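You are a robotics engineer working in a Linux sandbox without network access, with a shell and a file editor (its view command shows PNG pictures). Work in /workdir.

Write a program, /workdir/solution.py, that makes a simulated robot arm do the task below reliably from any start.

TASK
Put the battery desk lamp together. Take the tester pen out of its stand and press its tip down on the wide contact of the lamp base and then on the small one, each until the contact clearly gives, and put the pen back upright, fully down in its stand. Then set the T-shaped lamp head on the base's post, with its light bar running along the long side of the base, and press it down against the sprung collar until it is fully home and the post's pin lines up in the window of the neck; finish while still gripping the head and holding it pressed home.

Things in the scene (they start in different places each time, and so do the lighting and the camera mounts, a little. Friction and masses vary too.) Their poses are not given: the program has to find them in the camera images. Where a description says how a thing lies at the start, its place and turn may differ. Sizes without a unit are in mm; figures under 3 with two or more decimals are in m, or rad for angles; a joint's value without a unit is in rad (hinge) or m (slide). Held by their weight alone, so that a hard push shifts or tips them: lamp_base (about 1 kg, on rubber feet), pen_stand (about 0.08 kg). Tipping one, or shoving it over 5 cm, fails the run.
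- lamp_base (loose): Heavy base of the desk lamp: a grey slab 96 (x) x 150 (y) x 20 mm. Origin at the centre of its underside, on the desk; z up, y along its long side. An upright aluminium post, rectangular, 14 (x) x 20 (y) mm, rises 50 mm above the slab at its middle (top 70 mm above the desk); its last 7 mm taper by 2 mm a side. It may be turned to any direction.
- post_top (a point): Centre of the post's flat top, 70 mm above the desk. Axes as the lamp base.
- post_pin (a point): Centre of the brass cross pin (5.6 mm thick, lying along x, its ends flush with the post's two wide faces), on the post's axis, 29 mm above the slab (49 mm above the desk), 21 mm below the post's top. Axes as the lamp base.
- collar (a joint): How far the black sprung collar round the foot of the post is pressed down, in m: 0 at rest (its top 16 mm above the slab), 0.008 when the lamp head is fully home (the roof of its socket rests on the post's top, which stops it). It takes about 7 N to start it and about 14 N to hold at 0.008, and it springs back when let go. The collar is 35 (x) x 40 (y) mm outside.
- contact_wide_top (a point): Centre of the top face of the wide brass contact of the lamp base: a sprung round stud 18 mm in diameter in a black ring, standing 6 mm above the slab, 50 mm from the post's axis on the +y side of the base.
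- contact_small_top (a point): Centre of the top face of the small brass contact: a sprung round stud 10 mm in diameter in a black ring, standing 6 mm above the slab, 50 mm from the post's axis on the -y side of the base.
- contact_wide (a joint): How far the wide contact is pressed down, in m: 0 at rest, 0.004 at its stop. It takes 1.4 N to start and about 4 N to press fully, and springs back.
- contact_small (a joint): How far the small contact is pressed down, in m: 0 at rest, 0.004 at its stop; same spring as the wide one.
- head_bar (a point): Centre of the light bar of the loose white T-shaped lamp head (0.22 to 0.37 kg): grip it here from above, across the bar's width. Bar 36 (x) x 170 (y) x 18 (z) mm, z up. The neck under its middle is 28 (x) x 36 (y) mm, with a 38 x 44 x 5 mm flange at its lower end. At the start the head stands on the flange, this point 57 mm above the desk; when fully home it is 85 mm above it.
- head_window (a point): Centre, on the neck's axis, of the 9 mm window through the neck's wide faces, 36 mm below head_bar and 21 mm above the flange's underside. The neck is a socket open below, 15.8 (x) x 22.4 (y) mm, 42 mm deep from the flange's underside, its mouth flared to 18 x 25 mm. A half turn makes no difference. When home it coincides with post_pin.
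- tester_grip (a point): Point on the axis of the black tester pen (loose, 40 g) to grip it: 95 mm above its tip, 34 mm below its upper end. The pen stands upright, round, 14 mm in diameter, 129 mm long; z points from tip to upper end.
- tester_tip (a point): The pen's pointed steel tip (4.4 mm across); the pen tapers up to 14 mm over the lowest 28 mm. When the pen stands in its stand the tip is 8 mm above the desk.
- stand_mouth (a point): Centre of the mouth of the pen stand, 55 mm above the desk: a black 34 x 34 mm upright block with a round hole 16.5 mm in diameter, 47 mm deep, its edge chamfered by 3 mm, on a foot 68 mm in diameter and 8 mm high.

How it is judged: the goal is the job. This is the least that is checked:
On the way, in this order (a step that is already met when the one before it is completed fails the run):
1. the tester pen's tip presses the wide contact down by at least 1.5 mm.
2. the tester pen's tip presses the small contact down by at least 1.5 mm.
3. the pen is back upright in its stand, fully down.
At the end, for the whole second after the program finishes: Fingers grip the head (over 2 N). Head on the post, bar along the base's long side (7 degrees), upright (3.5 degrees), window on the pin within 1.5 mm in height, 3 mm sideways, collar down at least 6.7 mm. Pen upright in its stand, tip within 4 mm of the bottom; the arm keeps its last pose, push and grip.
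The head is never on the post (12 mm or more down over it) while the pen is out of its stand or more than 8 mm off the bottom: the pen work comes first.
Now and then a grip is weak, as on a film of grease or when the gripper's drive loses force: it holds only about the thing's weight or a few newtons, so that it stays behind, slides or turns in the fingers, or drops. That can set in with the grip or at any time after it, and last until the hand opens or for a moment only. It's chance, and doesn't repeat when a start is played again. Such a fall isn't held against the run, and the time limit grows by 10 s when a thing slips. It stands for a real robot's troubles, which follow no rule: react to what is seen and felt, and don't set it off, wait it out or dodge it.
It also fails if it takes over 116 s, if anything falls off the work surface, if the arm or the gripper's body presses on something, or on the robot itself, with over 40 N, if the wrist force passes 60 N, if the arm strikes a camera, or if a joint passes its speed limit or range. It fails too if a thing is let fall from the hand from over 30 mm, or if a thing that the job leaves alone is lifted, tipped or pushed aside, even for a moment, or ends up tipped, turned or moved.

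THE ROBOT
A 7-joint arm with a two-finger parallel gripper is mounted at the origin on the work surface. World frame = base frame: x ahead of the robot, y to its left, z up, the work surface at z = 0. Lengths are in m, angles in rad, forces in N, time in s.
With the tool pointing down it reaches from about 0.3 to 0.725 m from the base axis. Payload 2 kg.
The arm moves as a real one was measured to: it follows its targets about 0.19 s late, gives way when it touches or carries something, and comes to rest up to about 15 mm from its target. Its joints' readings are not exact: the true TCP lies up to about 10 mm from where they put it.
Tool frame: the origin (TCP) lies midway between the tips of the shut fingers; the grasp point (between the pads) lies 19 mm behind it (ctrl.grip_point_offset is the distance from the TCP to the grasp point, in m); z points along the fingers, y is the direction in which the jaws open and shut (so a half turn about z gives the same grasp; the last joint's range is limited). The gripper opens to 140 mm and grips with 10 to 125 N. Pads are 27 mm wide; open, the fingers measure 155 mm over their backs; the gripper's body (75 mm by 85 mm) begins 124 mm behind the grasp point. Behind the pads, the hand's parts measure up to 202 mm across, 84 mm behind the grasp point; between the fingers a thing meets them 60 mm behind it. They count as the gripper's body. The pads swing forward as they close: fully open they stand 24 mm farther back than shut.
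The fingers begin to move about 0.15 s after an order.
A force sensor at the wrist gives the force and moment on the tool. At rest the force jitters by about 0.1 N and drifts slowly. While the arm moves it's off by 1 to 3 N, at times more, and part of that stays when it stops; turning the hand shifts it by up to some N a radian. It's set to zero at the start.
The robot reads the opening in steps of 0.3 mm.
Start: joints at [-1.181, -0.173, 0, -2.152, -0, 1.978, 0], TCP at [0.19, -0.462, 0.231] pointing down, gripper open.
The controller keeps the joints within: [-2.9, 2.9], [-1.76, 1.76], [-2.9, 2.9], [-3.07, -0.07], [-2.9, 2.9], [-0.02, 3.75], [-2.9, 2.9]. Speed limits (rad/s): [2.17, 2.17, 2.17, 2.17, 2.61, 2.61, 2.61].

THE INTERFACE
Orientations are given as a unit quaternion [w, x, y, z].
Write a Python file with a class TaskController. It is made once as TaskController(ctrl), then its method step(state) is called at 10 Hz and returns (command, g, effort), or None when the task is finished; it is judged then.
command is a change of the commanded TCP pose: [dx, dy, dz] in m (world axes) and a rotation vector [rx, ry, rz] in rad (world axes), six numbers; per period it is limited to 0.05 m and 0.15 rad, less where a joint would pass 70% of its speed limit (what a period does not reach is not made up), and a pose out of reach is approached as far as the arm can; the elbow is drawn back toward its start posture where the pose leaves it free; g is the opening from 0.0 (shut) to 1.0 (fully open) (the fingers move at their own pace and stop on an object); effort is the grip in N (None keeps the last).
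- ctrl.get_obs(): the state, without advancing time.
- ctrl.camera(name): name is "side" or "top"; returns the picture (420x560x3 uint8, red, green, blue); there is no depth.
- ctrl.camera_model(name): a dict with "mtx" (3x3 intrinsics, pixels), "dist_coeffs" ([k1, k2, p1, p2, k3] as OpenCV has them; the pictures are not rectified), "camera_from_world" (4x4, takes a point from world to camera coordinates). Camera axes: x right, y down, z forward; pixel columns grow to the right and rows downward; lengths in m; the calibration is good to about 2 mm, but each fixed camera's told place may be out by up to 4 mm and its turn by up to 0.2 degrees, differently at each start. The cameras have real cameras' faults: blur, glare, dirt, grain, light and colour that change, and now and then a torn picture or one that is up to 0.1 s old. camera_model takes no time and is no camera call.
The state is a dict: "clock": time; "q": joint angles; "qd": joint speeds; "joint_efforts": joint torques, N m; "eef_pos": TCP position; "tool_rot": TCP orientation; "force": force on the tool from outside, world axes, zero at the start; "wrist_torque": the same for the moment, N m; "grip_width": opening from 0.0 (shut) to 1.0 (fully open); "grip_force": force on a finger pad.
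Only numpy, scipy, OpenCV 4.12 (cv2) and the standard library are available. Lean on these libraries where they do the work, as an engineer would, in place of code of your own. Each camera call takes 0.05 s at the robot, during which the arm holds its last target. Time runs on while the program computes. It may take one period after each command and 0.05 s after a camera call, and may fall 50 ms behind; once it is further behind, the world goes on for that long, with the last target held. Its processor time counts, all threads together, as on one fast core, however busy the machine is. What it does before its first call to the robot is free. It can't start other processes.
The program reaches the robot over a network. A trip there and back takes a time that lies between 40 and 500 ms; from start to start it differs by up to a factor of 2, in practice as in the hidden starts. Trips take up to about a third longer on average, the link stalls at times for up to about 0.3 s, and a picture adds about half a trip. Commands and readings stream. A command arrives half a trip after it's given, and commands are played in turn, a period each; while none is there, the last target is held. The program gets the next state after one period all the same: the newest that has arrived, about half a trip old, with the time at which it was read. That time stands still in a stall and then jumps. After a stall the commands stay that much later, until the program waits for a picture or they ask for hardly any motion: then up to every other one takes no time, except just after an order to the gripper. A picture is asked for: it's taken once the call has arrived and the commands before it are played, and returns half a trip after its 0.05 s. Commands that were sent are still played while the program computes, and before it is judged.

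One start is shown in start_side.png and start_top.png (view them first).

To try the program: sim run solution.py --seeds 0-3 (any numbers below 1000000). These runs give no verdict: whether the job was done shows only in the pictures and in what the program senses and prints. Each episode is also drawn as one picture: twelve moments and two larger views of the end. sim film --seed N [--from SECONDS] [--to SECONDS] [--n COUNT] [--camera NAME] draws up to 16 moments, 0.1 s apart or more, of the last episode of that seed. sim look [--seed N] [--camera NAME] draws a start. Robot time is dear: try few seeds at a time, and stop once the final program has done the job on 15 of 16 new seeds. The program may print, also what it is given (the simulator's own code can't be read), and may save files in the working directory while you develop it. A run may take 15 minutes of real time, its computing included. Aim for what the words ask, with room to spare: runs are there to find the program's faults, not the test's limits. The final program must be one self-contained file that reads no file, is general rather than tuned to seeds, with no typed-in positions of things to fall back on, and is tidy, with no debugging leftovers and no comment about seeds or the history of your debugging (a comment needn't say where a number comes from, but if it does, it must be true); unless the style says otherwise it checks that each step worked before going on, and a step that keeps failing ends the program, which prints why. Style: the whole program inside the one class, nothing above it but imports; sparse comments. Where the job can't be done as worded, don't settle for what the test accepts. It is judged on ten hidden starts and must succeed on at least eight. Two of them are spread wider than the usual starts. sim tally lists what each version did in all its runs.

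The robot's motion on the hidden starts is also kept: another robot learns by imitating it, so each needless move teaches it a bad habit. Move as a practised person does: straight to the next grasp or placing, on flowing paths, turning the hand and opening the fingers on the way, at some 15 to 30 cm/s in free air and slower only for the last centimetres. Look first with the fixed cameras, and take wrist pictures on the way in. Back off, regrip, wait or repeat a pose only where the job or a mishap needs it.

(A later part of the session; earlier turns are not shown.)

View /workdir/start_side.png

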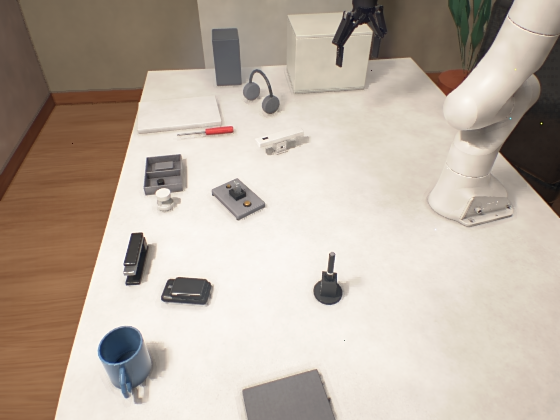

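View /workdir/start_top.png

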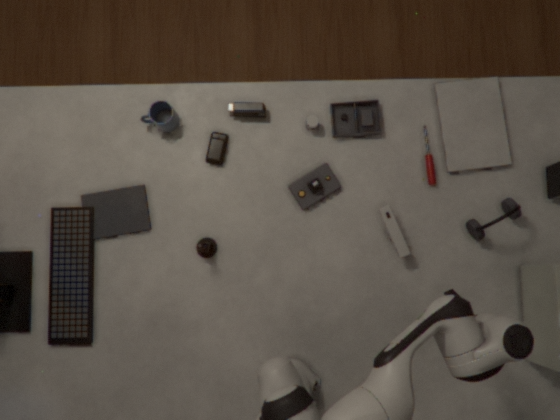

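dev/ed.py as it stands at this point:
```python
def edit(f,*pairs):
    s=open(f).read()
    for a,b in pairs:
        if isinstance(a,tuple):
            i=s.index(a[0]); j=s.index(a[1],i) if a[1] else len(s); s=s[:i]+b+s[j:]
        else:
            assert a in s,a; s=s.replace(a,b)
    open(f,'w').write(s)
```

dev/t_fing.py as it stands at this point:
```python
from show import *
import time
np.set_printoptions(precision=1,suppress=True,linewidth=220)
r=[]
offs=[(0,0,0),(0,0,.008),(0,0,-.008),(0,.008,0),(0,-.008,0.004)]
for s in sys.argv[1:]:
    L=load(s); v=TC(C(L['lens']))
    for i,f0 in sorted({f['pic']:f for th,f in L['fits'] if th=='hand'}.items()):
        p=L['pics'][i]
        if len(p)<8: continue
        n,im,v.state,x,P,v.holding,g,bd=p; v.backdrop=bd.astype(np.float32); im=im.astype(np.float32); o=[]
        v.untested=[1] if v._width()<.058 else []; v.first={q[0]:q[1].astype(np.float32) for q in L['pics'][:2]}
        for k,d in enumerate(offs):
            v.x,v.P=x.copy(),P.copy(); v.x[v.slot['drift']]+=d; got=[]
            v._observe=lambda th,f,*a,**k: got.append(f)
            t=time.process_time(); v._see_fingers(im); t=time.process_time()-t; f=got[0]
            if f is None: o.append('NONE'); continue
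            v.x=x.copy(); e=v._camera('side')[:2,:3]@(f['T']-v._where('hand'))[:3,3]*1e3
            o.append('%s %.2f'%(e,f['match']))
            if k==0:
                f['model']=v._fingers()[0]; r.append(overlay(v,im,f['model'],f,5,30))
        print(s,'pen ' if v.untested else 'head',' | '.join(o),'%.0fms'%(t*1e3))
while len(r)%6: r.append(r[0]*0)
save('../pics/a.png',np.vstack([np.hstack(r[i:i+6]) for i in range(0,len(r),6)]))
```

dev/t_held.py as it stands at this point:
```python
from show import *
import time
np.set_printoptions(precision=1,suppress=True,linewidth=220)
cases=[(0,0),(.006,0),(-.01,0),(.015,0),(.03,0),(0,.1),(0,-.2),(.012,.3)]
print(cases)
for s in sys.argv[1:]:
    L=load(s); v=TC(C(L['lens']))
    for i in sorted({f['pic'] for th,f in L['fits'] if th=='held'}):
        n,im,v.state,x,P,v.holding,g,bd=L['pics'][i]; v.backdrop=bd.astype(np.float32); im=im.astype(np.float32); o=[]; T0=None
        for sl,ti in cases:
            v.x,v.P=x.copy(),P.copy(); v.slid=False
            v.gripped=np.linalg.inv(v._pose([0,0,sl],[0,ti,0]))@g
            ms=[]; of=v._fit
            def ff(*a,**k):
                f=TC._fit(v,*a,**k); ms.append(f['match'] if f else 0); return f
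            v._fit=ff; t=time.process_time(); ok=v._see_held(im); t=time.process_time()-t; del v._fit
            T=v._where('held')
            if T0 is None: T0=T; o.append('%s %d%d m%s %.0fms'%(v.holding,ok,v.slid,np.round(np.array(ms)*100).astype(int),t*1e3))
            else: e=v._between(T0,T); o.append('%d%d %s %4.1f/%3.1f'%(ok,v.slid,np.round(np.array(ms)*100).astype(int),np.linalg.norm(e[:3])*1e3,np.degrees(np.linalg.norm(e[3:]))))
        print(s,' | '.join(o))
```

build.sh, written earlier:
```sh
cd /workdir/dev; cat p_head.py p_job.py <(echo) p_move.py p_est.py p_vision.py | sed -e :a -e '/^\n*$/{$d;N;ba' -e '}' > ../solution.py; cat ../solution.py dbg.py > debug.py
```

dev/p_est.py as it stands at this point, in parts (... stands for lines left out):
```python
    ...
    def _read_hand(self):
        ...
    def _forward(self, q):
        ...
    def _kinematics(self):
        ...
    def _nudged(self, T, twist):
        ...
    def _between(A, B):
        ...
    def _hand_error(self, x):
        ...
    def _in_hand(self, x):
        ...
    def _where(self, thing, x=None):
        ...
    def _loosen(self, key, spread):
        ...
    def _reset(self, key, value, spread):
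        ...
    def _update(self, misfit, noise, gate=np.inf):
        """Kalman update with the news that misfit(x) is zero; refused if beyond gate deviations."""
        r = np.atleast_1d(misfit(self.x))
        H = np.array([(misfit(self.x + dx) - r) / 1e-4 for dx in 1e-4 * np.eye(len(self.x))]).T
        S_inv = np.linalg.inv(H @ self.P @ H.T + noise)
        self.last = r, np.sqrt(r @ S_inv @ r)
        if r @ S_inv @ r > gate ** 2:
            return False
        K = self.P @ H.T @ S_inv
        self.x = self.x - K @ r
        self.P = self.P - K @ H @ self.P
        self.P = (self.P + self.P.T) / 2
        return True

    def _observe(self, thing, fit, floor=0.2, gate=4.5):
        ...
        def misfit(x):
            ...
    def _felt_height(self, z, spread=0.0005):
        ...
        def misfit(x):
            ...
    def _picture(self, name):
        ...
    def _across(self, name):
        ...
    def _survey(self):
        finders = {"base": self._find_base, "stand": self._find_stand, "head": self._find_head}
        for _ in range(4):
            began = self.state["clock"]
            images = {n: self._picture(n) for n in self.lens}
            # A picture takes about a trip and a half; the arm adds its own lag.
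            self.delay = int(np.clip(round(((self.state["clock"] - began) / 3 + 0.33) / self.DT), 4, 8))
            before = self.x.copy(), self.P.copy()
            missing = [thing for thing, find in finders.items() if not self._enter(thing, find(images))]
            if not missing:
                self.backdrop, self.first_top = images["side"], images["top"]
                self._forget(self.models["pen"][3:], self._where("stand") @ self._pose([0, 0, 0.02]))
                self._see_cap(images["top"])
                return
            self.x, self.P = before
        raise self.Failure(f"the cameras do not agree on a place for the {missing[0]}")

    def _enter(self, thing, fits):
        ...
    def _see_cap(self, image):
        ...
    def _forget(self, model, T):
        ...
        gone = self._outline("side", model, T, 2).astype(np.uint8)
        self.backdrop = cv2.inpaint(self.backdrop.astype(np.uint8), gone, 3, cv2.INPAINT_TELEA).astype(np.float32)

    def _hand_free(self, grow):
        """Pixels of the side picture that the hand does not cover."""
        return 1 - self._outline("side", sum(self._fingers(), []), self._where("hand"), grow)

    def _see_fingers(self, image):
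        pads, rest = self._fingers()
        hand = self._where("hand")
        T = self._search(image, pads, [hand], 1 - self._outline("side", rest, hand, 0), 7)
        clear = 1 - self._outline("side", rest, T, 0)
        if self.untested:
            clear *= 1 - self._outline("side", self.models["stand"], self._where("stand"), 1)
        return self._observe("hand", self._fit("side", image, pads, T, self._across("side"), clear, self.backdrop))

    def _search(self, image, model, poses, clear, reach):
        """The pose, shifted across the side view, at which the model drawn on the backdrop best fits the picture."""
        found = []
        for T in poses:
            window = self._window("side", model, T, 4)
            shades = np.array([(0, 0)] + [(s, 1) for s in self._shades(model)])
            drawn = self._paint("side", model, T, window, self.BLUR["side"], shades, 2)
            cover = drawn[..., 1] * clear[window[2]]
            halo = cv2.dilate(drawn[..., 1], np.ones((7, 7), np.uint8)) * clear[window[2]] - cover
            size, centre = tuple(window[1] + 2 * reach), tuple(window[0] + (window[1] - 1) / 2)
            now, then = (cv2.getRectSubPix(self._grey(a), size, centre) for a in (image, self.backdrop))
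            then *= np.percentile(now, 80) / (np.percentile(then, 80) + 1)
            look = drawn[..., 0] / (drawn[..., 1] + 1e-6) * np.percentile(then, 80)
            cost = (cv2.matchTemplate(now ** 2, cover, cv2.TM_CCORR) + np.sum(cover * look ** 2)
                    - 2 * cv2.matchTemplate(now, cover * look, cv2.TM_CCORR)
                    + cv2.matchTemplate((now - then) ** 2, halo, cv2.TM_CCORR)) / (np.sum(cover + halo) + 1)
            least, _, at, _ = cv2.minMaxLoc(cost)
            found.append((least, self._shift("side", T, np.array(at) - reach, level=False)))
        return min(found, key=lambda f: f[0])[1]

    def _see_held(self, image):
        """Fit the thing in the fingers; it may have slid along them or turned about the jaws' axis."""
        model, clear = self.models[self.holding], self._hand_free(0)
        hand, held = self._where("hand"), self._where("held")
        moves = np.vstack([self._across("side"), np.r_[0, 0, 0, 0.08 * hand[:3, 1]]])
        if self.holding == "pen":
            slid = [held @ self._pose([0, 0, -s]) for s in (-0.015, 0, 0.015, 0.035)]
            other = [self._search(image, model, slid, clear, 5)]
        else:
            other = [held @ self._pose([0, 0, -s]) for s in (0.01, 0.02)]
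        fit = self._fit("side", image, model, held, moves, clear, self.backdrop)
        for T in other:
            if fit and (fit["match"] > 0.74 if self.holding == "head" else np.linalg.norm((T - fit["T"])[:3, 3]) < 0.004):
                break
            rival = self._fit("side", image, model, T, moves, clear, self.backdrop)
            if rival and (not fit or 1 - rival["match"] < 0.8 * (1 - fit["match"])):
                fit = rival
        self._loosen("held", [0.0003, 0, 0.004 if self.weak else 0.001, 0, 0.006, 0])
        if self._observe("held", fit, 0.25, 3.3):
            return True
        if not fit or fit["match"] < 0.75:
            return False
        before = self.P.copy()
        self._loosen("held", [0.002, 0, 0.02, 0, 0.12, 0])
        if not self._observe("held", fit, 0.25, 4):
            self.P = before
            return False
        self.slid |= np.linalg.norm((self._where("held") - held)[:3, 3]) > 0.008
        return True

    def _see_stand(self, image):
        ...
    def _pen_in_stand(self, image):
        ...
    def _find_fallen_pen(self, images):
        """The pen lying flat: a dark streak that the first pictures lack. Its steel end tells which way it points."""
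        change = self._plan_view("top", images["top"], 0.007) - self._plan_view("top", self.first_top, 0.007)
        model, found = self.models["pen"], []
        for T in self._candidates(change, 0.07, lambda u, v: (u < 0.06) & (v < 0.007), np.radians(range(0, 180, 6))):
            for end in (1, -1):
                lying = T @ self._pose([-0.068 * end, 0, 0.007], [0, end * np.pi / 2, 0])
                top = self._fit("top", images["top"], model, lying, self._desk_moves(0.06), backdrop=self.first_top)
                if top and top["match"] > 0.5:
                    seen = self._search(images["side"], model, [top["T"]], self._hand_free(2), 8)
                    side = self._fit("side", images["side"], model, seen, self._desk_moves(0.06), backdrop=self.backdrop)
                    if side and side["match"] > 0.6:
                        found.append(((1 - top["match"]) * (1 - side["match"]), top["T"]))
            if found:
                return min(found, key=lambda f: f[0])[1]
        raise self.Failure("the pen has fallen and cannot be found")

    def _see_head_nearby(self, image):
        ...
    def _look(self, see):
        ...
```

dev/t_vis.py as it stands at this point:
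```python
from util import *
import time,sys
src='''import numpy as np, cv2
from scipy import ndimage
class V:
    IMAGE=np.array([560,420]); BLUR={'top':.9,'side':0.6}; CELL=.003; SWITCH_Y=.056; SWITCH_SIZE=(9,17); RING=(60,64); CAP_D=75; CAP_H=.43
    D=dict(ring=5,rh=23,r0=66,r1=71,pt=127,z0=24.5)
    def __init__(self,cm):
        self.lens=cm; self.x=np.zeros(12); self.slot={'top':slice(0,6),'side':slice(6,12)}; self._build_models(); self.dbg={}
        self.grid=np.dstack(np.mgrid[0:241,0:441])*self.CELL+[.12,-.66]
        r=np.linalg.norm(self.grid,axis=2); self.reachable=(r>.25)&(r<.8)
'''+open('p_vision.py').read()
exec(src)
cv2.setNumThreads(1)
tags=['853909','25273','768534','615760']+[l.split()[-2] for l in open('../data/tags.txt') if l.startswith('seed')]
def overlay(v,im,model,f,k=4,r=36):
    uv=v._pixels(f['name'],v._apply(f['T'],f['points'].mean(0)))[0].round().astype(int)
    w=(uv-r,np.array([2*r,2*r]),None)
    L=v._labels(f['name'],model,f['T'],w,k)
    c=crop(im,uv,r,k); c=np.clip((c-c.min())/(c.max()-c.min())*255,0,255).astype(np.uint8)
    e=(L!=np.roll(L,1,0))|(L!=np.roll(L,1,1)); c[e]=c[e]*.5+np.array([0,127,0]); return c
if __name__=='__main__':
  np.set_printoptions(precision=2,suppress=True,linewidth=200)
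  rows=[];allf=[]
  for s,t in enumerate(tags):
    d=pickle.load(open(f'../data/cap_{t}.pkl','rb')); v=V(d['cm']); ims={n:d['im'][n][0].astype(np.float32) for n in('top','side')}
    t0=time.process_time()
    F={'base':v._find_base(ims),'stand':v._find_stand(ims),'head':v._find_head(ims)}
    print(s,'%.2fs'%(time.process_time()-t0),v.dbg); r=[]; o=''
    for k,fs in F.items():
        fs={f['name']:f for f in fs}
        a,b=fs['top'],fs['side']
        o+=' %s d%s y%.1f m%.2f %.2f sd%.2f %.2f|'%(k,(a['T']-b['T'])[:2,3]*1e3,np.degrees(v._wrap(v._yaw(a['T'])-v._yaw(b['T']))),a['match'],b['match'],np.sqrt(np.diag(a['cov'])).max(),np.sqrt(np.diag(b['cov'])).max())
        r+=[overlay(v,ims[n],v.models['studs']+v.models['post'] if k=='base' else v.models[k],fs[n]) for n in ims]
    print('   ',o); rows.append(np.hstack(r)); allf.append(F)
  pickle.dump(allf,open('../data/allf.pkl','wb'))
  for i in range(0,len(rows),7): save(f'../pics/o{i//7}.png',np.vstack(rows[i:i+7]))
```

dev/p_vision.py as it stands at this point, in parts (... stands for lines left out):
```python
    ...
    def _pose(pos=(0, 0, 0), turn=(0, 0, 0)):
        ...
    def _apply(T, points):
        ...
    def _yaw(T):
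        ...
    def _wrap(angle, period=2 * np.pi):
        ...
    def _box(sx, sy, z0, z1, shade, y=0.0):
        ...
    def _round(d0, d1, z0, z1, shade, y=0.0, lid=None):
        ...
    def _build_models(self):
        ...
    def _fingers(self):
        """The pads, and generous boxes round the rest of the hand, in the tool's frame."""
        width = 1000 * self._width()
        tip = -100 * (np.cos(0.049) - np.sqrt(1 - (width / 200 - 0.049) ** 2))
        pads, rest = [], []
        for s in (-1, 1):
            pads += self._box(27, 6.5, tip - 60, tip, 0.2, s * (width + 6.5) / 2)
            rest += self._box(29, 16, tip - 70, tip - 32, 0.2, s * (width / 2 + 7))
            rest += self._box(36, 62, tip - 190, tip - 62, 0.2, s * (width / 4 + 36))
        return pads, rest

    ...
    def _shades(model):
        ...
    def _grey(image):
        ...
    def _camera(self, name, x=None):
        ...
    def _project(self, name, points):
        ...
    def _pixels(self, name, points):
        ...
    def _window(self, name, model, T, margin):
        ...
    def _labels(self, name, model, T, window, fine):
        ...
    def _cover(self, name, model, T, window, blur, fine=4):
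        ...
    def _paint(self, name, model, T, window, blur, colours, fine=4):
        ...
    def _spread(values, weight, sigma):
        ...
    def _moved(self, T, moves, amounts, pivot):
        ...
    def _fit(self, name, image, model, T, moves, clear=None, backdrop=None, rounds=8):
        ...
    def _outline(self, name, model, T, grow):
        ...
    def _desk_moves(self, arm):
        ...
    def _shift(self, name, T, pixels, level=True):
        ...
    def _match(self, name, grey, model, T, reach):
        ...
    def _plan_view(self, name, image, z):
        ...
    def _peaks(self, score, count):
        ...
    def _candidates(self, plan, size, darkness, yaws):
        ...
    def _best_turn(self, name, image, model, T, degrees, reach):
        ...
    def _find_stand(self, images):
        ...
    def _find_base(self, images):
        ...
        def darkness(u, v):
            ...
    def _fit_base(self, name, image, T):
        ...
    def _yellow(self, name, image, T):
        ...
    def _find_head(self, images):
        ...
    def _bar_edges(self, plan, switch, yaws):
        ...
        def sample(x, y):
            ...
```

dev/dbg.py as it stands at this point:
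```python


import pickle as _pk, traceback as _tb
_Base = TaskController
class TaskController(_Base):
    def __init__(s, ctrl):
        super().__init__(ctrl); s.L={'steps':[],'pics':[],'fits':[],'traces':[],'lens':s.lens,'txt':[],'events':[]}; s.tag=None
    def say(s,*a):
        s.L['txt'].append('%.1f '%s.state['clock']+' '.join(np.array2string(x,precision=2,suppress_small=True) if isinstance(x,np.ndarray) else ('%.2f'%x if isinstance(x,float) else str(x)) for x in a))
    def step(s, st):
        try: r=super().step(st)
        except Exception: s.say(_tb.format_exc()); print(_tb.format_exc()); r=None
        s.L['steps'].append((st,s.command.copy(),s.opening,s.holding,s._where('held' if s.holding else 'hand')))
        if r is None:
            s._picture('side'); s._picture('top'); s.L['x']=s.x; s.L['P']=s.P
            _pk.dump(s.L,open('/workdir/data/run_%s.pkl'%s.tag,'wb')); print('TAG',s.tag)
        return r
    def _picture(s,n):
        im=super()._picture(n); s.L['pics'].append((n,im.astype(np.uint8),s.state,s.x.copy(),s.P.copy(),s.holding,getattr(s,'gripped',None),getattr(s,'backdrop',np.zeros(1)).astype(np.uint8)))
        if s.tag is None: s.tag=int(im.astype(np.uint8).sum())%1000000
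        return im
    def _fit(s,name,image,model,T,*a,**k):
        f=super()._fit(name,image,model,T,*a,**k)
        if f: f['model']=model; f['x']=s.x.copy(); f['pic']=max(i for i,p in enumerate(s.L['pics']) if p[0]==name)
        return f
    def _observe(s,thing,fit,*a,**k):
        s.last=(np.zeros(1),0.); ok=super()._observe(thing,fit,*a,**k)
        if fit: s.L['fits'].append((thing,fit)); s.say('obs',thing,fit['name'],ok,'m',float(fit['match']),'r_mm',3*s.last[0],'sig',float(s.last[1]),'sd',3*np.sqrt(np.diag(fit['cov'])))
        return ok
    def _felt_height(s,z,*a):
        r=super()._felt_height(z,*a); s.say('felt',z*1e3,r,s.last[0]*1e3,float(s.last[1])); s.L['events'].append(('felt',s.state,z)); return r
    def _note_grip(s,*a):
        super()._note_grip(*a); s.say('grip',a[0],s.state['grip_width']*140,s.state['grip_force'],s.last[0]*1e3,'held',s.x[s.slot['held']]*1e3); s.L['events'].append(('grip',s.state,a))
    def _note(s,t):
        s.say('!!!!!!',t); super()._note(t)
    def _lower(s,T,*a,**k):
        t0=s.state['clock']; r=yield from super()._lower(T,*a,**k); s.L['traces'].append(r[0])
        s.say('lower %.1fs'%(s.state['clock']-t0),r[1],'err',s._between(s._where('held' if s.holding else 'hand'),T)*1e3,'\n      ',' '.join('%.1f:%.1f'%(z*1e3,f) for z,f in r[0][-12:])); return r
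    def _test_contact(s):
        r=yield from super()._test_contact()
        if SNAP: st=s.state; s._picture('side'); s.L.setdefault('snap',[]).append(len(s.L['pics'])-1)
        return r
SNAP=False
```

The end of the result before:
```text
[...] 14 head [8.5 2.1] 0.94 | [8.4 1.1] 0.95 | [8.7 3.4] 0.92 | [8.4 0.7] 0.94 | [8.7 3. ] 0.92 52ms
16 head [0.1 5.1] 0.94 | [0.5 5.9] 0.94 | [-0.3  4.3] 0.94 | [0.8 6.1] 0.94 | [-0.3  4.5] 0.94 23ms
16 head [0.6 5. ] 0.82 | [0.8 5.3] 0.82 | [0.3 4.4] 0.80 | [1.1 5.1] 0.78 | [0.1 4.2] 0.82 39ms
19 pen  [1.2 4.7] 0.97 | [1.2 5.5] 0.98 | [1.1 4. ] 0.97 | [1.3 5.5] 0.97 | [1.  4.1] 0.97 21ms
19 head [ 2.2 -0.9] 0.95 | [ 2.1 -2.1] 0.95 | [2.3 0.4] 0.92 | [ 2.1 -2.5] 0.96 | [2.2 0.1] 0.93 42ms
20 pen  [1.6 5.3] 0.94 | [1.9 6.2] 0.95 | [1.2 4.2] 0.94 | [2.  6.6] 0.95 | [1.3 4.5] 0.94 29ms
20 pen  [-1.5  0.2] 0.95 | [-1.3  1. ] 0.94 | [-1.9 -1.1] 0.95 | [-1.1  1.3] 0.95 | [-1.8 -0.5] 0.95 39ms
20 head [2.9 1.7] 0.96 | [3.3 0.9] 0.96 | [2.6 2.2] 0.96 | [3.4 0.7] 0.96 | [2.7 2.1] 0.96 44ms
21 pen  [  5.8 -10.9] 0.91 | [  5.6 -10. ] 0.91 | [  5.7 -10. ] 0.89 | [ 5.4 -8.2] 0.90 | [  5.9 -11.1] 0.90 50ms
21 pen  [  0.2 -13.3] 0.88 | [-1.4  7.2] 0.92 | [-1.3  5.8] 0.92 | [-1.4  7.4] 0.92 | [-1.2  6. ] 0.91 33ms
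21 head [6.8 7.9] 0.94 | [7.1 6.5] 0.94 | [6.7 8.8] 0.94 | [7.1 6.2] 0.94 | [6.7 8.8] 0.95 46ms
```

```bash
cd /workdir/dev && python3 - <<'E'
from ed import edit
edit('p_est.py',(("    def _see_fingers(self, image):","    def _search("),'''    def _see_fingers(self, image):
        pads, rest = self._fingers()
        hand = self._where("hand")
        T = self._search(image, pads, [hand], 1 - self._outline("side", rest, hand, 0), 7, self.first["side"])
        clear = 1 - self._outline("side", rest, T, 0)
        if self.untested:
            clear *= 1 - self._outline("side", self.models["stand"], self._where("stand"), 1)
        return self._observe("hand", self._fit("side", image, pads, T, self._across("side"), clear, self.backdrop))

'''),("def _search(self, image, model, poses, clear, reach):","def _search(self, image, model, poses, clear, reach, backdrop=None):"),
("for a in (image, self.backdrop))","for a in (image, self.backdrop if backdrop is None else backdrop))"))
E
bash build.sh; python3 t_fing.py 5 12 16 20 21
```

View /workdir/pics/a.png

```text
5 pen  [2.5 4.4] 0.95 | [2.1 4.9] 0.94 | [2.9 3.8] 0.94 | [1.9 4.9] 0.94 | [2.8 3.9] 0.94 26ms
5 head [0.4 0.4] 0.94 | [ 0.4 -0.6] 0.93 | NONE | NONE | [0.9 1.6] 0.94 26ms
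12 pen  [7.1 3.6] 0.95 | [7.2 2.7] 0.95 | [6.9 4.1] 0.95 | [7.4 2.8] 0.96 | [6.9 3.9] 0.95 22ms
12 head [-0.6  1.4] 0.89 | [-0.9  2.2] 0.90 | [-0.3  0.7] 0.87 | [-0.8  2.6] 0.88 | [-0.4  1.1] 0.87 31ms
16 head [0.1 5.1] 0.94 | [0.5 5.9] 0.94 | [-0.3  4.3] 0.94 | [0.8 6.1] 0.94 | [-0.3  4.5] 0.94 17ms
16 head [0.7 4.2] 0.82 | [0.8 5.3] 0.82 | [0.3 4. ] 0.80 | [1.1 4.5] 0.78 | [0.1 4.2] 0.82 36ms
20 pen  [1.5 5.1] 0.95 | [1.9 6.2] 0.95 | [1.2 4.2] 0.94 | [2.  6.6] 0.95 | [1.3 4.5] 0.94 54ms
20 pen  [-1.5  0.2] 0.95 | [-1.2  1.2] 0.95 | [-1.9 -1.1] 0.95 | [-1.1  1.3] 0.95 | [-1.9 -0.5] 0.95 85ms
20 head [2.9 1.7] 0.96 | [3.3 0.9] 0.96 | [2.6 2.2] 0.96 | [3.4 0.7] 0.96 | [2.7 2.1] 0.96 39ms
21 pen  [4.3 6.6] 0.93 | [4.2 7.2] 0.94 | [4.4 5.8] 0.94 | [4.2 7.5] 0.93 | [4.3 6.1] 0.93 36ms
21 pen  [-1.3  6.7] 0.92 | [-1.4  7.2] 0.92 | [-1.3  5.8] 0.92 | [-1.4  7.4] 0.92 | [-1.2  6. ] 0.91 31ms
21 head [6.8 7.9] 0.94 | [7.1 6.5] 0.94 | [6.7 8.8] 0.94 | [7.1 6.2] 0.94 | [6.7 8.8] 0.95 43ms
```

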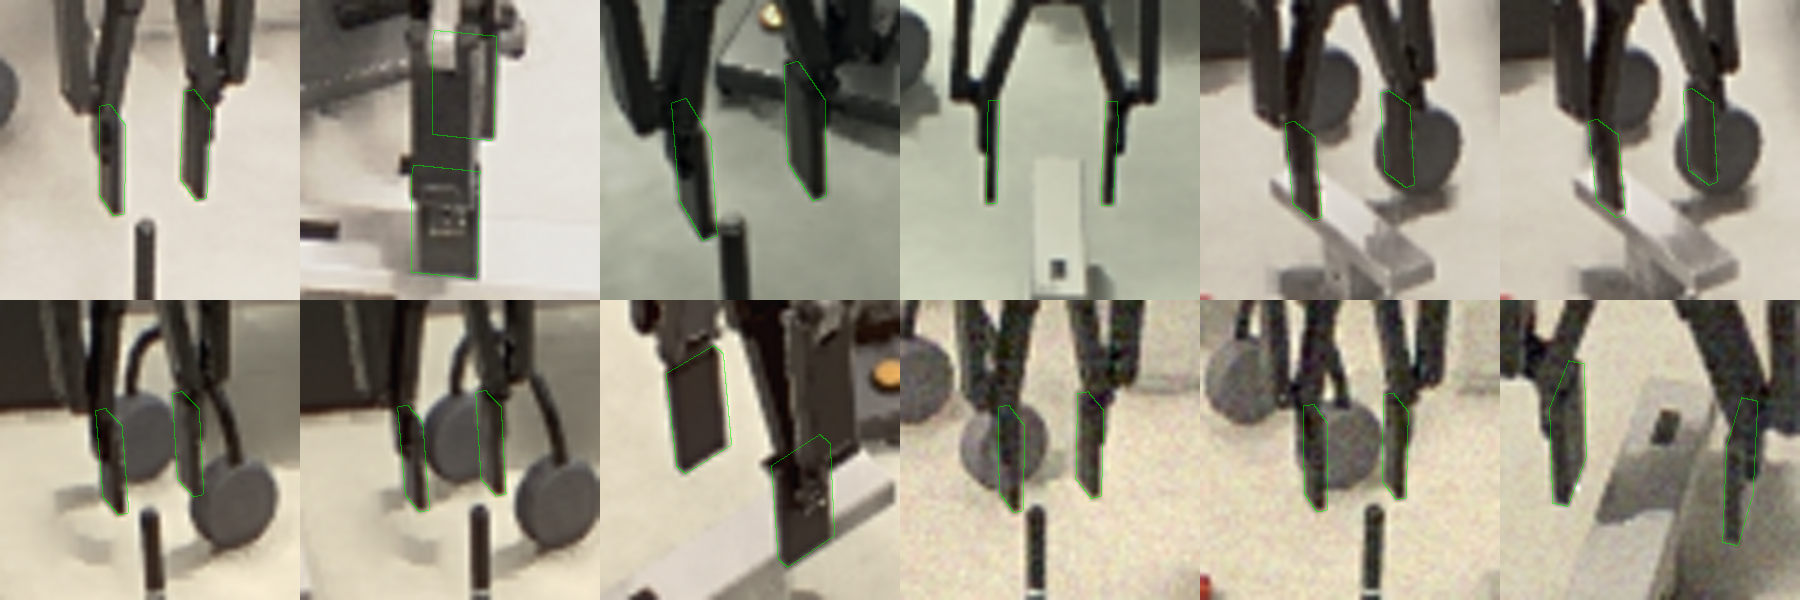

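```bash
cd /workdir/dev && python3 t_held.py 5 6 8 12 19 20 21 > /tmp/h0.txt; python3 - <<'E'
from ed import edit
edit('p_est.py',("def _search(self, image, model, poses, clear, reach, backdrop=None):","def _search(self, image, backdrop, model, poses, clear, reach):"),
("for a in (image, self.backdrop if backdrop is None else backdrop))","for a in (image, backdrop))"),
('''self._search(image, pads, [hand], 1 - self._outline("side", rest, hand, 0), 7, self.first["side"])''','''self._search(image, self.first["side"], pads, [hand], 1 - self._outline("side", rest, hand, 0), 7)'''),
("self._search(image, model, slid,","self._search(image, self.backdrop, model, slid,"),
('''self._search(images["side"], model, [top''','''self._search(images["side"], self.backdrop, model, [top'''),
('''self.backdrop, self.first_top = images["side"], images["top"]''','''self.first, self.backdrop = images, images["side"]'''),
("self.first_top",'self.first["top"]'),
("        self.last = r, np.sqrt(r @ S_inv @ r)\n",""),
)
edit('p_vision.py',("self._box(36, 62, tip - 190, tip - 62, 0.2, s * (width / 4 + 36))","self._box(36, 48, tip - 190, tip - 62, 0.2, s * (width / 4 + 28))"))
edit('dbg.py',("    def _observe(s,","""    def _update(s,misfit,noise,gate=np.inf):
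        r=np.atleast_1d(misfit(s.x)); H=np.array([(misfit(s.x+dx)-r)/1e-4 for dx in 1e-4*np.eye(len(s.x))]).T
        s.last=r,np.sqrt(r@np.linalg.solve(H@s.P@H.T+noise,r))
        return super()._update(misfit,noise,gate)
    def _observe(s,"""))
E
bash build.sh; python3 t_fing.py 5 6 7 8 9 10 11 12 13 14 16 19 20 21;  python3 t_held.py 5 6 8 12 19 20 21 > /tmp/h1.txt; cut -c1-230 /tmp/h0.txt; cut -c1-230 /tmp/h1.txt
```

```text
5 pen  [2.5 4.3] 0.95 | [2.1 4.9] 0.94 | [2.9 3.8] 0.94 | [1.9 4.9] 0.94 | [2.8 3.9] 0.94 23ms
5 head [1.  1.1] 0.98 | [ 0.7 -0.2] 0.98 | [1.3 2.4] 0.98 | [ 0.8 -0.5] 0.98 | [1.2 2.1] 0.98 29ms
6 pen  [4.  4.7] 0.95 | [4. 5.] 0.96 | [4.3 4.5] 0.95 | [4.  5.2] 0.95 | [4.2 4.5] 0.95 32ms
6 head [ 4.7 -0.1] 0.96 | [ 4.3 -1.6] 0.96 | [5.2 1.3] 0.95 | [ 4.2 -2. ] 0.95 | [5.1 1.1] 0.95 36ms
7 pen  [5.5 2.6] 0.91 | [5.2 2.1] 0.91 | [5.9 2.9] 0.92 | [5.2 2. ] 0.91 | [5.9 2.9] 0.91 25ms
7 head [-2.1  0.2] 0.96 | [-2.3  0.8] 0.96 | [-2.1 -0.2] 0.96 | [-1.9  0.8] 0.96 | [-1.9  0. ] 0.96 37ms
8 pen  [3.8 5.1] 0.95 | [3.8 5.7] 0.96 | [3.9 4.6] 0.95 | [4.1 5.9] 0.95 | [3.7 4.6] 0.95 39ms
8 head [4.4 0.7] 0.98 | [ 3.8 -0.5] 0.97 | [5.  2.1] 0.98 | [ 3.6 -0.9] 0.98 | [4.9 1.7] 0.98 32ms
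9 pen  [0.2 4.2] 0.95 | [-0.1  5.2] 0.95 | [0.5 3.4] 0.95 | [-0.1  5.4] 0.95 | [0.3 3.5] 0.95 34ms
9 pen  [0.7 1.2] 0.94 | [0.4 2.1] 0.94 | [0.9 0.4] 0.93 | [0.3 2.4] 0.94 | [0.8 0.6] 0.93 22ms
10 pen  [5.9 2.4] 0.96 | [4.9 1.4] 0.96 | [6.8 3.3] 0.95 | [4.7 1.2] 0.96 | [6.5 3.1] 0.95 25ms
11 pen  [3.8 2.1] 0.93 | [3.4 2.8] 0.93 | [4.2 1.4] 0.93 | [3.4 3.1] 0.93 | [4.2 1.7] 0.92 33ms
11 head [ 3.  -0.8] 0.92 | [ 2.5 -1.9] 0.93 | [3.4 0.3] 0.91 | [ 2.4 -2.1] 0.93 | [ 3.2 -0.1] 0.91 47ms
12 pen  [7.1 3.6] 0.95 | [7.2 2.8] 0.96 | [6.9 4.1] 0.95 | [7.3 2.7] 0.96 | [6.9 3.9] 0.95 27ms
12 head [-0.6  1.4] 0.89 | [-0.9  2.2] 0.90 | [-0.3  0.7] 0.87 | [-0.7  2.4] 0.88 | [-0.4  1.1] 0.87 49ms
13 head [2.2 7.8] 0.98 | [2.2 8.1] 0.97 | [2.1 7.4] 0.98 | [2.5 8.2] 0.97 | [2.2 7.4] 0.97 38ms
14 head [8.5 2.1] 0.94 | [8.4 1.1] 0.95 | [8.7 3.4] 0.92 | [8.4 0.7] 0.94 | [8.7 3. ] 0.92 67ms
16 head [0.1 5.1] 0.94 | [0.5 5.9] 0.94 | [-0.2  4.4] 0.94 | [0.8 6.1] 0.94 | [-0.3  4.5] 0.94 28ms
16 head [0.7 4.2] 0.82 | [1. 6.] 0.82 | [0.2 3.2] 0.80 | [1.2 5.3] 0.78 | [-0.   4.1] 0.82 55ms
19 pen  [1.2 4.7] 0.97 | [1.3 5.3] 0.97 | [1.1 3.9] 0.97 | [1.3 5.5] 0.97 | [1.  4.1] 0.97 30ms
19 head [ 2.1 -0.9] 0.95 | [ 2.1 -2.1] 0.95 | [2.3 0.4] 0.92 | [ 2.1 -2.5] 0.96 | [2.2 0.1] 0.93 40ms
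20 pen  [1.5 5.2] 0.95 | [1.9 6.3] 0.95 | [1.2 4.2] 0.94 | [2.  6.6] 0.95 | [1.3 4.5] 0.94 32ms
20 pen  [-1.5 -0.2] 0.95 | [-1.2  1.2] 0.95 | [-1.9 -1.1] 0.95 | [-1.   1.3] 0.95 | [-1.9 -0.5] 0.95 61ms
20 head [2.8 1.8] 0.96 | [3.1 1. ] 0.96 | [2.4 2.5] 0.96 | [3.3 0.7] 0.96 | [2.3 2.2] 0.96 37ms
21 pen  [4.3 6.6] 0.93 | [4.2 7.2] 0.94 | [4.4 5.8] 0.94 | [4.2 7.5] 0.93 | [4.3 6.1] 0.93 25ms
21 pen  [-1.4  6.6] 0.92 | [-1.4  7.1] 0.92 | [-1.2  5.9] 0.92 | [-1.4  7.4] 0.92 | [-1.2  6. ] 0.91 32ms
21 head [6.8 7.8] 0.94 | [7.1 6.5] 0.94 | [6.7 8.9] 0.94 | [7.1 6.2] 0.94 | [6.7 8.9] 0.95 41ms
[(0, 0), (0.006, 0), (-0.01, 0), (0.015, 0), (0.03, 0), (0, 0.1), (0, -0.2), (0.012, 0.3)]
5 pen 10 m[89 91] 126ms | 11 [89 91]  2.3/1.5 | 11 [92 91]  2.5/1.7 | 11 [89 91]  1.7/1.1 | 11 [84 91]  1.5/0.5 | 10 [91 92]  7.5/5.6 | 11 [89 91]  1.9/1.0 | 11 [88 91]  5.7/4.3
5 pen 10 m[95 95] 108ms | 10 [95 94]  5.4/0.3 | 11 [94 95]  1.3/0.7 | 10 [91 91] 14.0/0.3 | 11 [89] 10.7/0.3 | 11 [95 94]  1.5/0.9 | 11 [96 95]  4.1/2.8 | 11 [95 91]  1.8/0.8
5 pen 10 m[94 93] 132ms | 10 [93 93]  4.1/0.2 | 11 [94 94]  6.3/3.3 | 11 [93 93]  4.0/2.5 | 11 [88] 14.2/1.6 | 10 [93 93]  8.7/5.7 | 10 [94 93] 17.0/10.9 | 11 [93 93]  0.4/1.1
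5 head 10 m[81] 49ms | 10 [81]  4.7/0.1 | 11 [81]  1.3/0.6 | 11 [82]  4.4/2.8 | 11 [12 65 81]  1.8/1.0 | 10 [81]  0.5/0.0 | 11 [80]  1.0/0.9 | 11 [82]  7.2/4.9
6 pen 10 m[96] 73ms | 11 [96]  3.3/0.2 | 10 [96 96]  9.1/0.7 | 11 [95 96]  3.0/0.2 | 11 [95 96]  2.2/0.5 | 10 [96 96]  7.7/5.3 | 10 [95] 17.9/10.6 | 11 [94 96]  3.4/0.3
6 pen 10 m[98 98] 127ms | 10 [98 98]  4.7/0.2 | 11 [98 98]  4.1/2.1 | 11 [98 98]  2.5/1.8 | 11 [95 98]  2.1/1.4 | 11 [98 98]  3.2/1.9 | 11 [98 98]  5.1/3.1 | 11 [98 98]  4.3/2.7
6 pen 10 m[97 97] 151ms | 10 [97 97]  4.8/0.1 | 11 [92 97]  2.4/0.9 | 11 [97 97]  3.2/1.1 | 11 [94] 12.3/1.9 | 11 [97 97]  2.8/0.7 | 11 [97 97]  4.7/2.7 | 11 [96 96]  4.4/0.4
6 head 10 m[81] 60ms | 10 [81]  4.6/0.1 | 11 [81]  0.3/0.2 | 11 [80]  0.7/0.1 | 11 [16 37 81]  0.9/0.0 | 10 [81]  0.2/0.1 | 11 [72 80]  0.6/0.7 | 10 [61 63 62] 18.2/17.3
6 head 10 m[77] 105ms | 10 [78]  0.8/0.3 | 11 [77]  1.6/0.8 | 11 [44 77]  0.9/0.3 | 11 [30 37 77]  1.0/0.0 | 10 [77]  1.3/0.4 | 11 [64 77]  1.8/1.1 | 00 [67 48 26] 20.0/17.3
6 head 10 m[77] 49ms | 10 [77]  0.6/0.2 | 11 [77]  1.5/0.6 | 11 [56 77]  0.8/0.2 | 11 [32 42 77]  1.1/0.0 | 10 [77]  1.1/0.4 | 11 [65 77]  1.6/0.9 | 00 [73 51 51] 19.6/17.2
8 pen 10 m[97] 69ms | 10 [97]  5.4/0.2 | 11 [97 97]  1.4/0.5 | 11 [97 97]  3.4/0.1 | 11 [94 97]  4.3/0.3 | 11 [97 97]  2.6/0.3 | 11 [97 97]  2.0/1.1 | 11 [96 96]  5.3/0.7
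8 pen 10 m[97] 73ms | 10 [97 97]  5.3/0.1 | 11 [97 97]  2.0/0.3 | 11 [97 97]  3.6/0.1 | 11 [95 97]  4.2/0.1 | 11 [97 97]  2.7/0.3 | 11 [97 97]  2.3/1.3 | 11 [97 97]  4.7/0.7
8 pen 10 m[97 97] 133ms | 10 [97 97]  5.2/0.2 | 11 [98 97]  1.9/0.2 | 11 [97]  4.5/1.3 | 11 [93 97]  3.3/0.1 | 10 [97 97]  7.2/4.8 | 11 [93 98]  1.5/0.9 | 11 [97 97]  3.6/1.0
8 pen 10 m[97] 95ms | 10 [97]  5.4/0.2 | 11 [97 97]  0.9/0.5 | 11 [97 97]  3.3/0.8 | 11 [95 97]  2.4/0.3 | 11 [97 97]  0.8/0.2 | 11 [97 97]  2.1/1.4 | 11 [96 96]  5.3/2.0
8 pen 10 m[96 95] 86ms | 10 [95 96]  4.6/0.1 | 11 [90 95]  2.7/1.4 | 11 [95 95]  2.8/1.3 | 11 [93] 13.7/0.6 | 10 [95 95]  8.7/5.5 | 11 [96 96]  5.7/3.7 | 11 [95 95]  3.9/1.3
8 head 10 m[88] 42ms | 10 [88]  4.6/0.1 | 11 [89]  0.8/0.5 | 11 [71 88]  0.7/0.4 | 11 [72 71 87]  1.3/0.4 | 10 [88]  0.7/0.4 | 11 [88]  1.1/1.0 | 00 [53 73 73] 19.5/17.2
12 pen 10 m[96] 100ms | 10 [96]  4.5/0.2 | 11 [93 96]  3.0/1.5 | 11 [96 96]  1.3/0.3 | 11 [93 96]  1.5/0.3 | 10 [96 96]  8.0/5.4 | 11 [97 96]  4.9/2.9 | 11 [96 95]  3.8/1.1
12 pen 10 m[96] 105ms | 10 [96]  4.8/0.1 | 11 [96 96]  0.9/0.2 | 11 [95 96]  1.2/0.3 | 11 [93 96]  1.3/0.5 | 10 [96 96]  7.2/5.2 | 11 [96 96]  2.3/1.6 | 11 [96 96]  2.5/1.1
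12 pen 10 m[97 97] 71ms | 10 [98 97]  5.3/0.1 | 11 [94 98]  4.9/1.9 | 11 [97 97]  5.5/2.4 | 11 [96] 12.2/2.2 | 10 [98 97]  6.3/5.2 | 11 [98 98]  2.6/0.1 | 11 [97 97]  8.8/4.0
12 head 10 m[89] 47ms | 10 [88]  4.4/0.1 | 11 [89]  0.5/0.1 | 11 [70 88]  0.3/0.1 | 10 [87] 36.9/3.3 | 10 [89]  0.2/0.3 | 11 [89]  0.5/0.0 | 00 [70 70 43] 20.0/17.2
19 pen 10 m[98 98] 170ms | 10 [98]  4.9/0.3 | 10 [99 98]  8.3/0.3 | 11 [98]  0.4/0.0 | 11 [97 98]  0.9/0.0 | 10 [98 98]  7.0/5.2 | 11 [98 98]  3.6/2.2 | 11 [98 98]  1.6/0.1
19 pen 10 m[95 95] 133ms | 10 [95]  5.1/0.2 | 11 [95 95]  1.0/0.7 | 10 [94 95] 14.2/0.1 | 11 [94 95] 11.0/1.8 | 10 [95 95]  7.8/5.5 | 11 [95 95]  5.0/2.2 | 11 [94 95] 15.2/6.2
19 pen 10 m[96] 117ms | 10 [96 97]  4.1/0.0 | 11 [92 96]  1.7/1.0 | 11 [96 96]  2.4/0.1 | 11 [94 96]  2.5/0.0 | 10 [96 96]  8.1/5.4 | 11 [96 96]  3.5/2.3 | 11 [96 96]  4.2/1.8
19 head 10 m[86] 44ms | 10 [86]  4.3/0.1 | 10 [86]  7.2/0.1 | 11 [72 86]  0.7/0.2 | 11 [29 72 86]  0.7/0.1 | 10 [86]  0.6/0.5 | 11 [86]  0.5/0.2 | 00 [66 70 72] 19.4/17.2
20 pen 10 m[94 94] 95ms | 10 [94 94]  0.4/0.3 | 10 [85 94]  0.8/0.4 | 10 [95 94] 14.5/0.1 | 11 [93 94]  0.4/0.1 | 10 [94 94]  1.6/1.5 | 10 [94 94]  3.1/3.1 | 11 [95 94] 18.1/4.1
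20 pen 10 m[97 96] 102ms | 10 [97 96]  5.3/0.1 | 10 [96 95] 10.2/0.2 | 10 [96 96] 12.9/0.2 | 10 [96 96] 28.0/0.3 | 10 [97 96]  7.3/5.8 | 11 [96 96]  8.0/3.4 | 11 [55 81] 22.7/18.9
20 pen 10 m[97] 66ms | 10 [97]  5.1/0.1 | 11 [94 97]  4.1/1.4 | 10 [96 97] 13.3/0.1 | 11 [95 97]  6.0/2.4 | 11 [97 97]  2.9/0.4 | 11 [97 96]  5.3/2.1 | 11 [91 97]  2.5/1.6
20 pen 10 m[96 96] 134ms | 10 [96 96]  4.2/0.1 | 11 [96 96]  2.2/0.9 | 11 [95 96]  3.4/1.5 | 11 [93] 15.9/2.2 | 10 [96 96]  8.5/5.3 | 10 [96 96] 17.8/11.1 | 11 [87 96]  4.6/3.6
20 pen 10 m[95 95] 126ms | 10 [95 95]  4.3/0.1 | 10 [94]  8.6/0.1 | 11 [92 96]  4.2/2.4 | 11 [92 95]  4.5/3.2 | 10 [95 95]  8.5/5.2 | 11 [95 95]  4.8/2.2 | 11 [92 95]  8.2/5.5
20 head 10 m[69 66 54] 219ms | 00 [70 70 56]  6.7/0.1 | 00 [66 54 51] 10.1/0.1 | 00 [68 70 69] 15.5/0.1 | 00 [53 68 69] 30.4/0.1 | 00 [69 55 53]  5.3/5.7 | 00 [67 67 53] 12.6/11.5 | 00 [65 57 50] 19.0/17.2
21 pen 10 m[88 91] 124ms | 11 [87 91]  1.2/0.5 | 10 [91 91]  0.8/0.5 | 11 [83 91]  1.4/0.2 | 11 [83 91]  1.4/0.3 | 11 [88 91]  0.8/0.7 | 11 [87 90]  1.8/0.7 | 11 [83 85] 36.2/3.1
21 pen 10 m[91 90] 137ms | 11 [91 91]  1.3/0.4 | 10 [91]  0.7/0.3 | 11 [90]  0.3/0.4 | 11 [83 91]  0.7/0.2 | 11 [91 91]  0.4/0.9 | 11 [91 91]  0.5/0.1 | 11 [88 91]  1.6/2.0
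21 pen 10 m[91 91] 136ms | 10 [91 91]  5.0/0.3 | 10 [91]  8.5/0.2 | 11 [89 91]  8.5/5.6 | 11 [87 91]  5.6/4.2 | 11 [91 92]  7.3/4.6 | 10 [91 91] 16.6/11.2 | 11 [85 92]  3.4/2.2
21 pen 10 m[92] 107ms | 10 [92 92]  5.5/0.1 | 11 [93 78]  5.2/2.3 | 10 [92 92] 13.7/0.4 | 11 [90 92]  5.8/2.9 | 10 [92 92]  8.2/5.6 | 10 [92 92] 16.6/11.3 | 11 [89 90] 12.0/5.9
21 pen 10 m[91 91] 152ms | 10 [91 91]  5.0/0.1 | 10 [91 91]  8.3/0.2 | 11 [91 91]  3.0/2.0 | 11 [88 91]  3.2/1.9 | 10 [91 91]  8.1/5.4 | 11 [91 91]  3.9/2.4 | 11 [88 49] 11.2/4.1
21 head 10 m[64 63 64] 222ms | 10 [64 64 64]  4.3/0.1 | 10 [63 64 11]  7.2/0.2 | 10 [63 64 64] 18.3/0.5 | 00 [67 49 71] 31.2/0.2 | 00 [65 64 64]  7.9/5.9 | 10 [71 63 63]  8.9/11.1 | 00 [53 61 60] 21.5/17.3
[(0, 0), (0.006, 0), (-0.01, 0), (0.015, 0), (0.03, 0), (0, 0.1), (0, -0.2), (0.012, 0.3)]
5 pen 10 m[89] 119ms | 11 [89 92]  3.6/1.0 | 11 [92 92]  3.9/1.3 | 11 [89 91]  3.4/0.8 | 11 [82 91]  2.9/0.3 | 10 [91 91]  8.8/5.1 | 11 [89 91]  1.5/1.5 | 11 [88 91]  7.3/4.1
5 pen 10 m[95 95] 111ms | 10 [95 94]  5.4/0.3 | 11 [94 95]  1.3/0.7 | 10 [91 91] 14.0/0.3 | 11 [89] 10.7/0.3 | 11 [95 94]  1.5/0.9 | 11 [96 95]  4.1/2.8 | 11 [95 91]  1.8/0.8
5 pen 10 m[94 93] 107ms | 10 [93 93]  4.1/0.2 | 11 [94 94]  6.3/3.3 | 11 [93 93]  4.0/2.5 | 11 [88] 14.2/1.6 | 10 [93 93]  8.7/5.7 | 10 [94 93] 17.0/10.9 | 11 [93 93]  0.4/1.1
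5 head 10 m[81] 76ms | 10 [81]  4.7/0.1 | 11 [81]  1.2/0.5 | 11 [81]  4.4/2.8 | 11 [ 8 63 81]  1.8/1.0 | 10 [81]  0.3/0.2 | 11 [80]  0.9/0.8 | 11 [81]  7.2/4.9
6 pen 10 m[96] 69ms | 11 [96]  3.7/0.3 | 10 [96 96]  9.1/0.7 | 11 [95 96]  3.0/0.2 | 11 [95 96]  2.2/0.4 | 10 [96 96]  7.7/5.3 | 10 [95] 17.9/10.6 | 11 [94 96]  2.8/0.7
6 pen 10 m[98 98] 126ms | 10 [98 98]  4.7/0.2 | 11 [98 98]  4.1/2.1 | 11 [98 98]  2.5/1.8 | 11 [93 98]  2.1/1.4 | 11 [98 98]  3.2/1.9 | 11 [98 98]  5.1/3.1 | 11 [98 98]  4.4/2.8
6 pen 10 m[97 97] 121ms | 10 [97 97]  4.8/0.1 | 11 [92 97]  2.4/0.9 | 11 [97 97]  3.2/1.1 | 11 [94] 13.2/2.4 | 11 [97 97]  2.8/0.7 | 11 [97 97]  4.7/2.7 | 11 [96 96]  4.4/0.4
6 head 10 m[80] 43ms | 10 [80]  4.6/0.1 | 11 [81]  0.4/0.2 | 11 [79]  0.7/0.3 | 11 [-16  18  80]  1.0/0.2 | 10 [80]  0.3/0.1 | 11 [79]  0.5/0.4 | 00 [58 59 62] 18.7/17.2
6 head 10 m[77] 47ms | 10 [78]  0.9/0.4 | 11 [77]  1.7/0.8 | 11 [67 78]  0.9/0.3 | 11 [-12  28  78]  1.2/0.3 | 10 [78]  1.4/0.5 | 11 [65 77]  1.9/1.1 | 00 [50 47 48] 20.1/17.3
6 head 10 m[77] 68ms | 10 [77]  0.7/0.3 | 11 [77]  1.4/0.6 | 11 [64 77]  0.7/0.2 | 11 [-14  18  77]  1.1/0.1 | 10 [77]  1.2/0.4 | 11 [65 77]  1.8/1.0 | 00 [71 50 56] 19.7/17.3
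8 pen 10 m[97] 57ms | 10 [97]  5.4/0.2 | 11 [97 97]  1.4/0.5 | 11 [97 97]  3.4/0.1 | 11 [94 97]  4.3/0.3 | 11 [97 97]  2.6/0.3 | 11 [97 97]  2.0/1.1 | 11 [96 96]  5.3/0.7
8 pen 10 m[97] 250ms | 10 [97 97]  5.3/0.1 | 11 [97 97]  2.0/0.3 | 11 [97 97]  3.6/0.1 | 11 [95 97]  4.2/0.1 | 11 [97 97]  2.7/0.3 | 11 [97 97]  2.2/1.3 | 11 [97 97]  4.7/0.7
8 pen 10 m[97 97] 151ms | 10 [97 97]  5.2/0.2 | 11 [98 97]  1.9/0.2 | 11 [97]  4.5/1.3 | 11 [93 97]  3.3/0.1 | 10 [97 97]  7.2/4.8 | 11 [93 98]  1.5/0.9 | 11 [97 97]  3.6/1.0
8 pen 10 m[97] 71ms | 10 [97]  5.4/0.2 | 11 [97 97]  0.9/0.5 | 11 [97 97]  3.3/0.8 | 11 [95 97]  2.4/0.3 | 11 [97 97]  0.8/0.2 | 11 [97 97]  2.1/1.4 | 11 [96 96]  5.3/2.0
8 pen 10 m[96 95] 97ms | 10 [95 96]  4.6/0.1 | 11 [90 95]  2.7/1.4 | 11 [95 95]  2.8/1.3 | 11 [93] 13.7/0.6 | 10 [95 95]  8.7/5.5 | 11 [96 96]  5.7/3.7 | 11 [95 95]  3.5/1.2
8 head 10 m[87] 41ms | 10 [87]  4.6/0.1 | 11 [88]  1.1/0.5 | 11 [70 87]  1.2/0.4 | 11 [77] 32.9/12.9 | 10 [88]  1.1/0.3 | 11 [87]  1.5/1.0 | 00 [54 68 70] 19.4/17.2
12 pen 10 m[96] 137ms | 10 [96]  4.5/0.2 | 11 [93 96]  3.0/1.5 | 11 [96 96]  1.3/0.3 | 11 [93 96]  1.5/0.3 | 10 [96 96]  8.0/5.4 | 11 [97 96]  4.9/2.9 | 11 [96 95]  3.8/1.1
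12 pen 10 m[96] 64ms | 10 [96]  4.8/0.1 | 11 [96 96]  0.9/0.2 | 11 [95 96]  1.2/0.3 | 11 [93 96]  1.3/0.5 | 10 [96 96]  7.2/5.2 | 11 [96 96]  2.3/1.6 | 11 [96 96]  2.1/0.4
12 pen 10 m[97 97] 114ms | 10 [98 97]  5.3/0.1 | 11 [94 98]  4.9/1.9 | 11 [97 97]  5.5/2.4 | 11 [96] 12.2/2.2 | 10 [98 97]  6.3/5.2 | 11 [98 98]  2.6/0.1 | 11 [97 97]  8.8/4.0
12 head 10 m[89] 41ms | 10 [89]  4.5/0.1 | 11 [89]  0.5/0.2 | 11 [71 89]  0.2/0.2 | 10 [88] 37.2/3.6 | 10 [89]  0.3/0.4 | 11 [89]  0.6/0.1 | 00 [71 71 49] 20.0/17.2
19 pen 10 m[98 98] 92ms | 10 [98]  4.9/0.3 | 10 [99 98]  8.3/0.3 | 11 [98]  0.7/0.1 | 11 [97 98]  0.8/0.2 | 10 [98 98]  7.0/5.2 | 11 [98 98]  3.5/2.2 | 11 [98 98]  1.5/0.2
19 pen 10 m[95 95] 190ms | 10 [95 95]  5.1/0.2 | 11 [95 95]  1.0/0.7 | 10 [94 95] 14.1/0.2 | 11 [92 95]  1.5/0.5 | 10 [95 95]  7.8/5.5 | 11 [95 95]  4.5/2.4 | 11 [93 95] 15.7/6.7
19 pen 10 m[96] 68ms | 10 [96 97]  4.1/0.0 | 11 [92 96]  1.7/1.0 | 11 [96 96]  2.4/0.1 | 11 [94 96]  2.5/0.0 | 10 [96 96]  8.1/5.4 | 11 [96 96]  3.5/2.3 | 11 [96 96]  4.2/1.8
19 head 10 m[87] 41ms | 10 [86]  4.3/0.1 | 10 [87]  7.2/0.1 | 11 [73 86]  0.7/0.2 | 11 [34 73 86]  0.6/0.2 | 10 [86]  0.6/0.5 | 11 [87]  0.5/0.3 | 00 [66 70 73] 19.4/17.2
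20 pen 10 m[94 94] 86ms | 10 [94 94]  0.6/0.2 | 10 [86 94]  0.7/0.5 | 11 [95 94] 14.0/0.5 | 11 [93 94]  0.5/0.3 | 10 [94 94]  1.7/1.5 | 10 [94 94]  3.1/3.1 | 11 [95 94] 17.7/3.6
20 pen 10 m[97 96] 96ms | 10 [97 96]  5.3/0.1 | 10 [96 95] 10.2/0.2 | 10 [96 96] 12.9/0.2 | 10 [96 96] 28.0/0.3 | 10 [97 96]  7.3/5.8 | 11 [96 96]  8.0/3.4 | 11 [55 81] 22.7/18.9
20 pen 10 m[97] 68ms | 10 [97]  5.1/0.1 | 11 [94 97]  4.1/1.4 | 10 [96 97] 13.3/0.1 | 11 [95 97]  6.0/2.4 | 11 [97 97]  2.9/0.4 | 11 [97 96]  5.3/2.1 | 11 [91 97]  2.5/1.6
20 pen 10 m[96 96] 107ms | 10 [96 96]  4.2/0.1 | 11 [96 96]  2.2/0.9 | 11 [95 96]  3.4/1.5 | 11 [93] 15.9/2.2 | 10 [96 96]  8.5/5.3 | 10 [96 96] 17.8/11.1 | 11 [87 96]  4.6/3.6
20 pen 10 m[95 95] 91ms | 10 [95 95]  4.3/0.1 | 10 [94]  8.6/0.1 | 11 [92 96]  4.2/2.4 | 11 [92 95]  4.5/3.2 | 10 [95 95]  8.5/5.2 | 11 [95 95]  4.8/2.2 | 11 [92 95]  8.2/5.5
20 head 10 m[69 65 55] 128ms | 00 [70 70 55]  6.8/0.1 | 00 [65 55 51] 10.1/0.1 | 00 [69 69 70] 15.5/0.1 | 00 [54 69 70] 30.4/0.1 | 00 [69 54 53]  5.4/5.7 | 00 [68 67 53] 12.6/11.5 | 00 [64 54 50] 19.0/17.2
21 pen 10 m[88 91] 99ms | 11 [87 91]  1.2/0.5 | 10 [91 91]  0.8/0.5 | 11 [83 91]  1.4/0.2 | 11 [83 91]  1.4/0.3 | 11 [88 91]  0.8/0.7 | 11 [87 90]  1.8/0.7 | 11 [83 78] 36.1/3.5
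21 pen 10 m[91 90] 150ms | 11 [91 91]  0.7/0.3 | 10 [91]  0.7/0.3 | 11 [91]  0.4/0.4 | 11 [83 91]  0.7/0.2 | 11 [91 91]  0.4/0.9 | 11 [91 91]  0.6/0.1 | 11 [86 91]  1.6/2.0
21 pen 10 m[91 91] 118ms | 10 [91 91]  5.0/0.2 | 10 [91]  8.5/0.2 | 11 [90 91]  9.0/6.1 | 11 [90 91] 12.5/3.3 | 11 [91 92]  6.3/4.1 | 10 [91 91] 16.3/11.1 | 11 [85 92]  3.5/2.3
21 pen 10 m[93] 89ms | 10 [93 92]  5.6/0.1 | 10 [93 78]  9.4/0.1 | 10 [93 92] 13.8/0.2 | 00 [91 92] 29.8/0.2 | 10 [93 92]  8.4/5.4 | 10 [93 92] 16.3/11.3 | 11 [90 90] 11.7/3.5
21 pen 10 m[91 91] 112ms | 10 [91 91]  5.0/0.1 | 10 [91 91]  8.3/0.2 | 11 [91 91]  3.0/2.0 | 11 [88 91]  3.2/1.9 | 10 [91 91]  8.1/5.4 | 11 [91 91]  3.9/2.4 | 11 [88 47] 11.2/4.1
21 head 10 m[65 64 64] 144ms | 10 [64 64 64]  4.3/0.1 | 10 [64 64 12]  7.2/0.2 | 10 [63 64 64] 18.3/0.4 | 00 [69 49 71] 31.2/0.2 | 00 [65 64 64]  7.9/5.9 | 10 [71 63 64]  9.0/11.2 | 00 [53 62 50] 21.5/17.3
```

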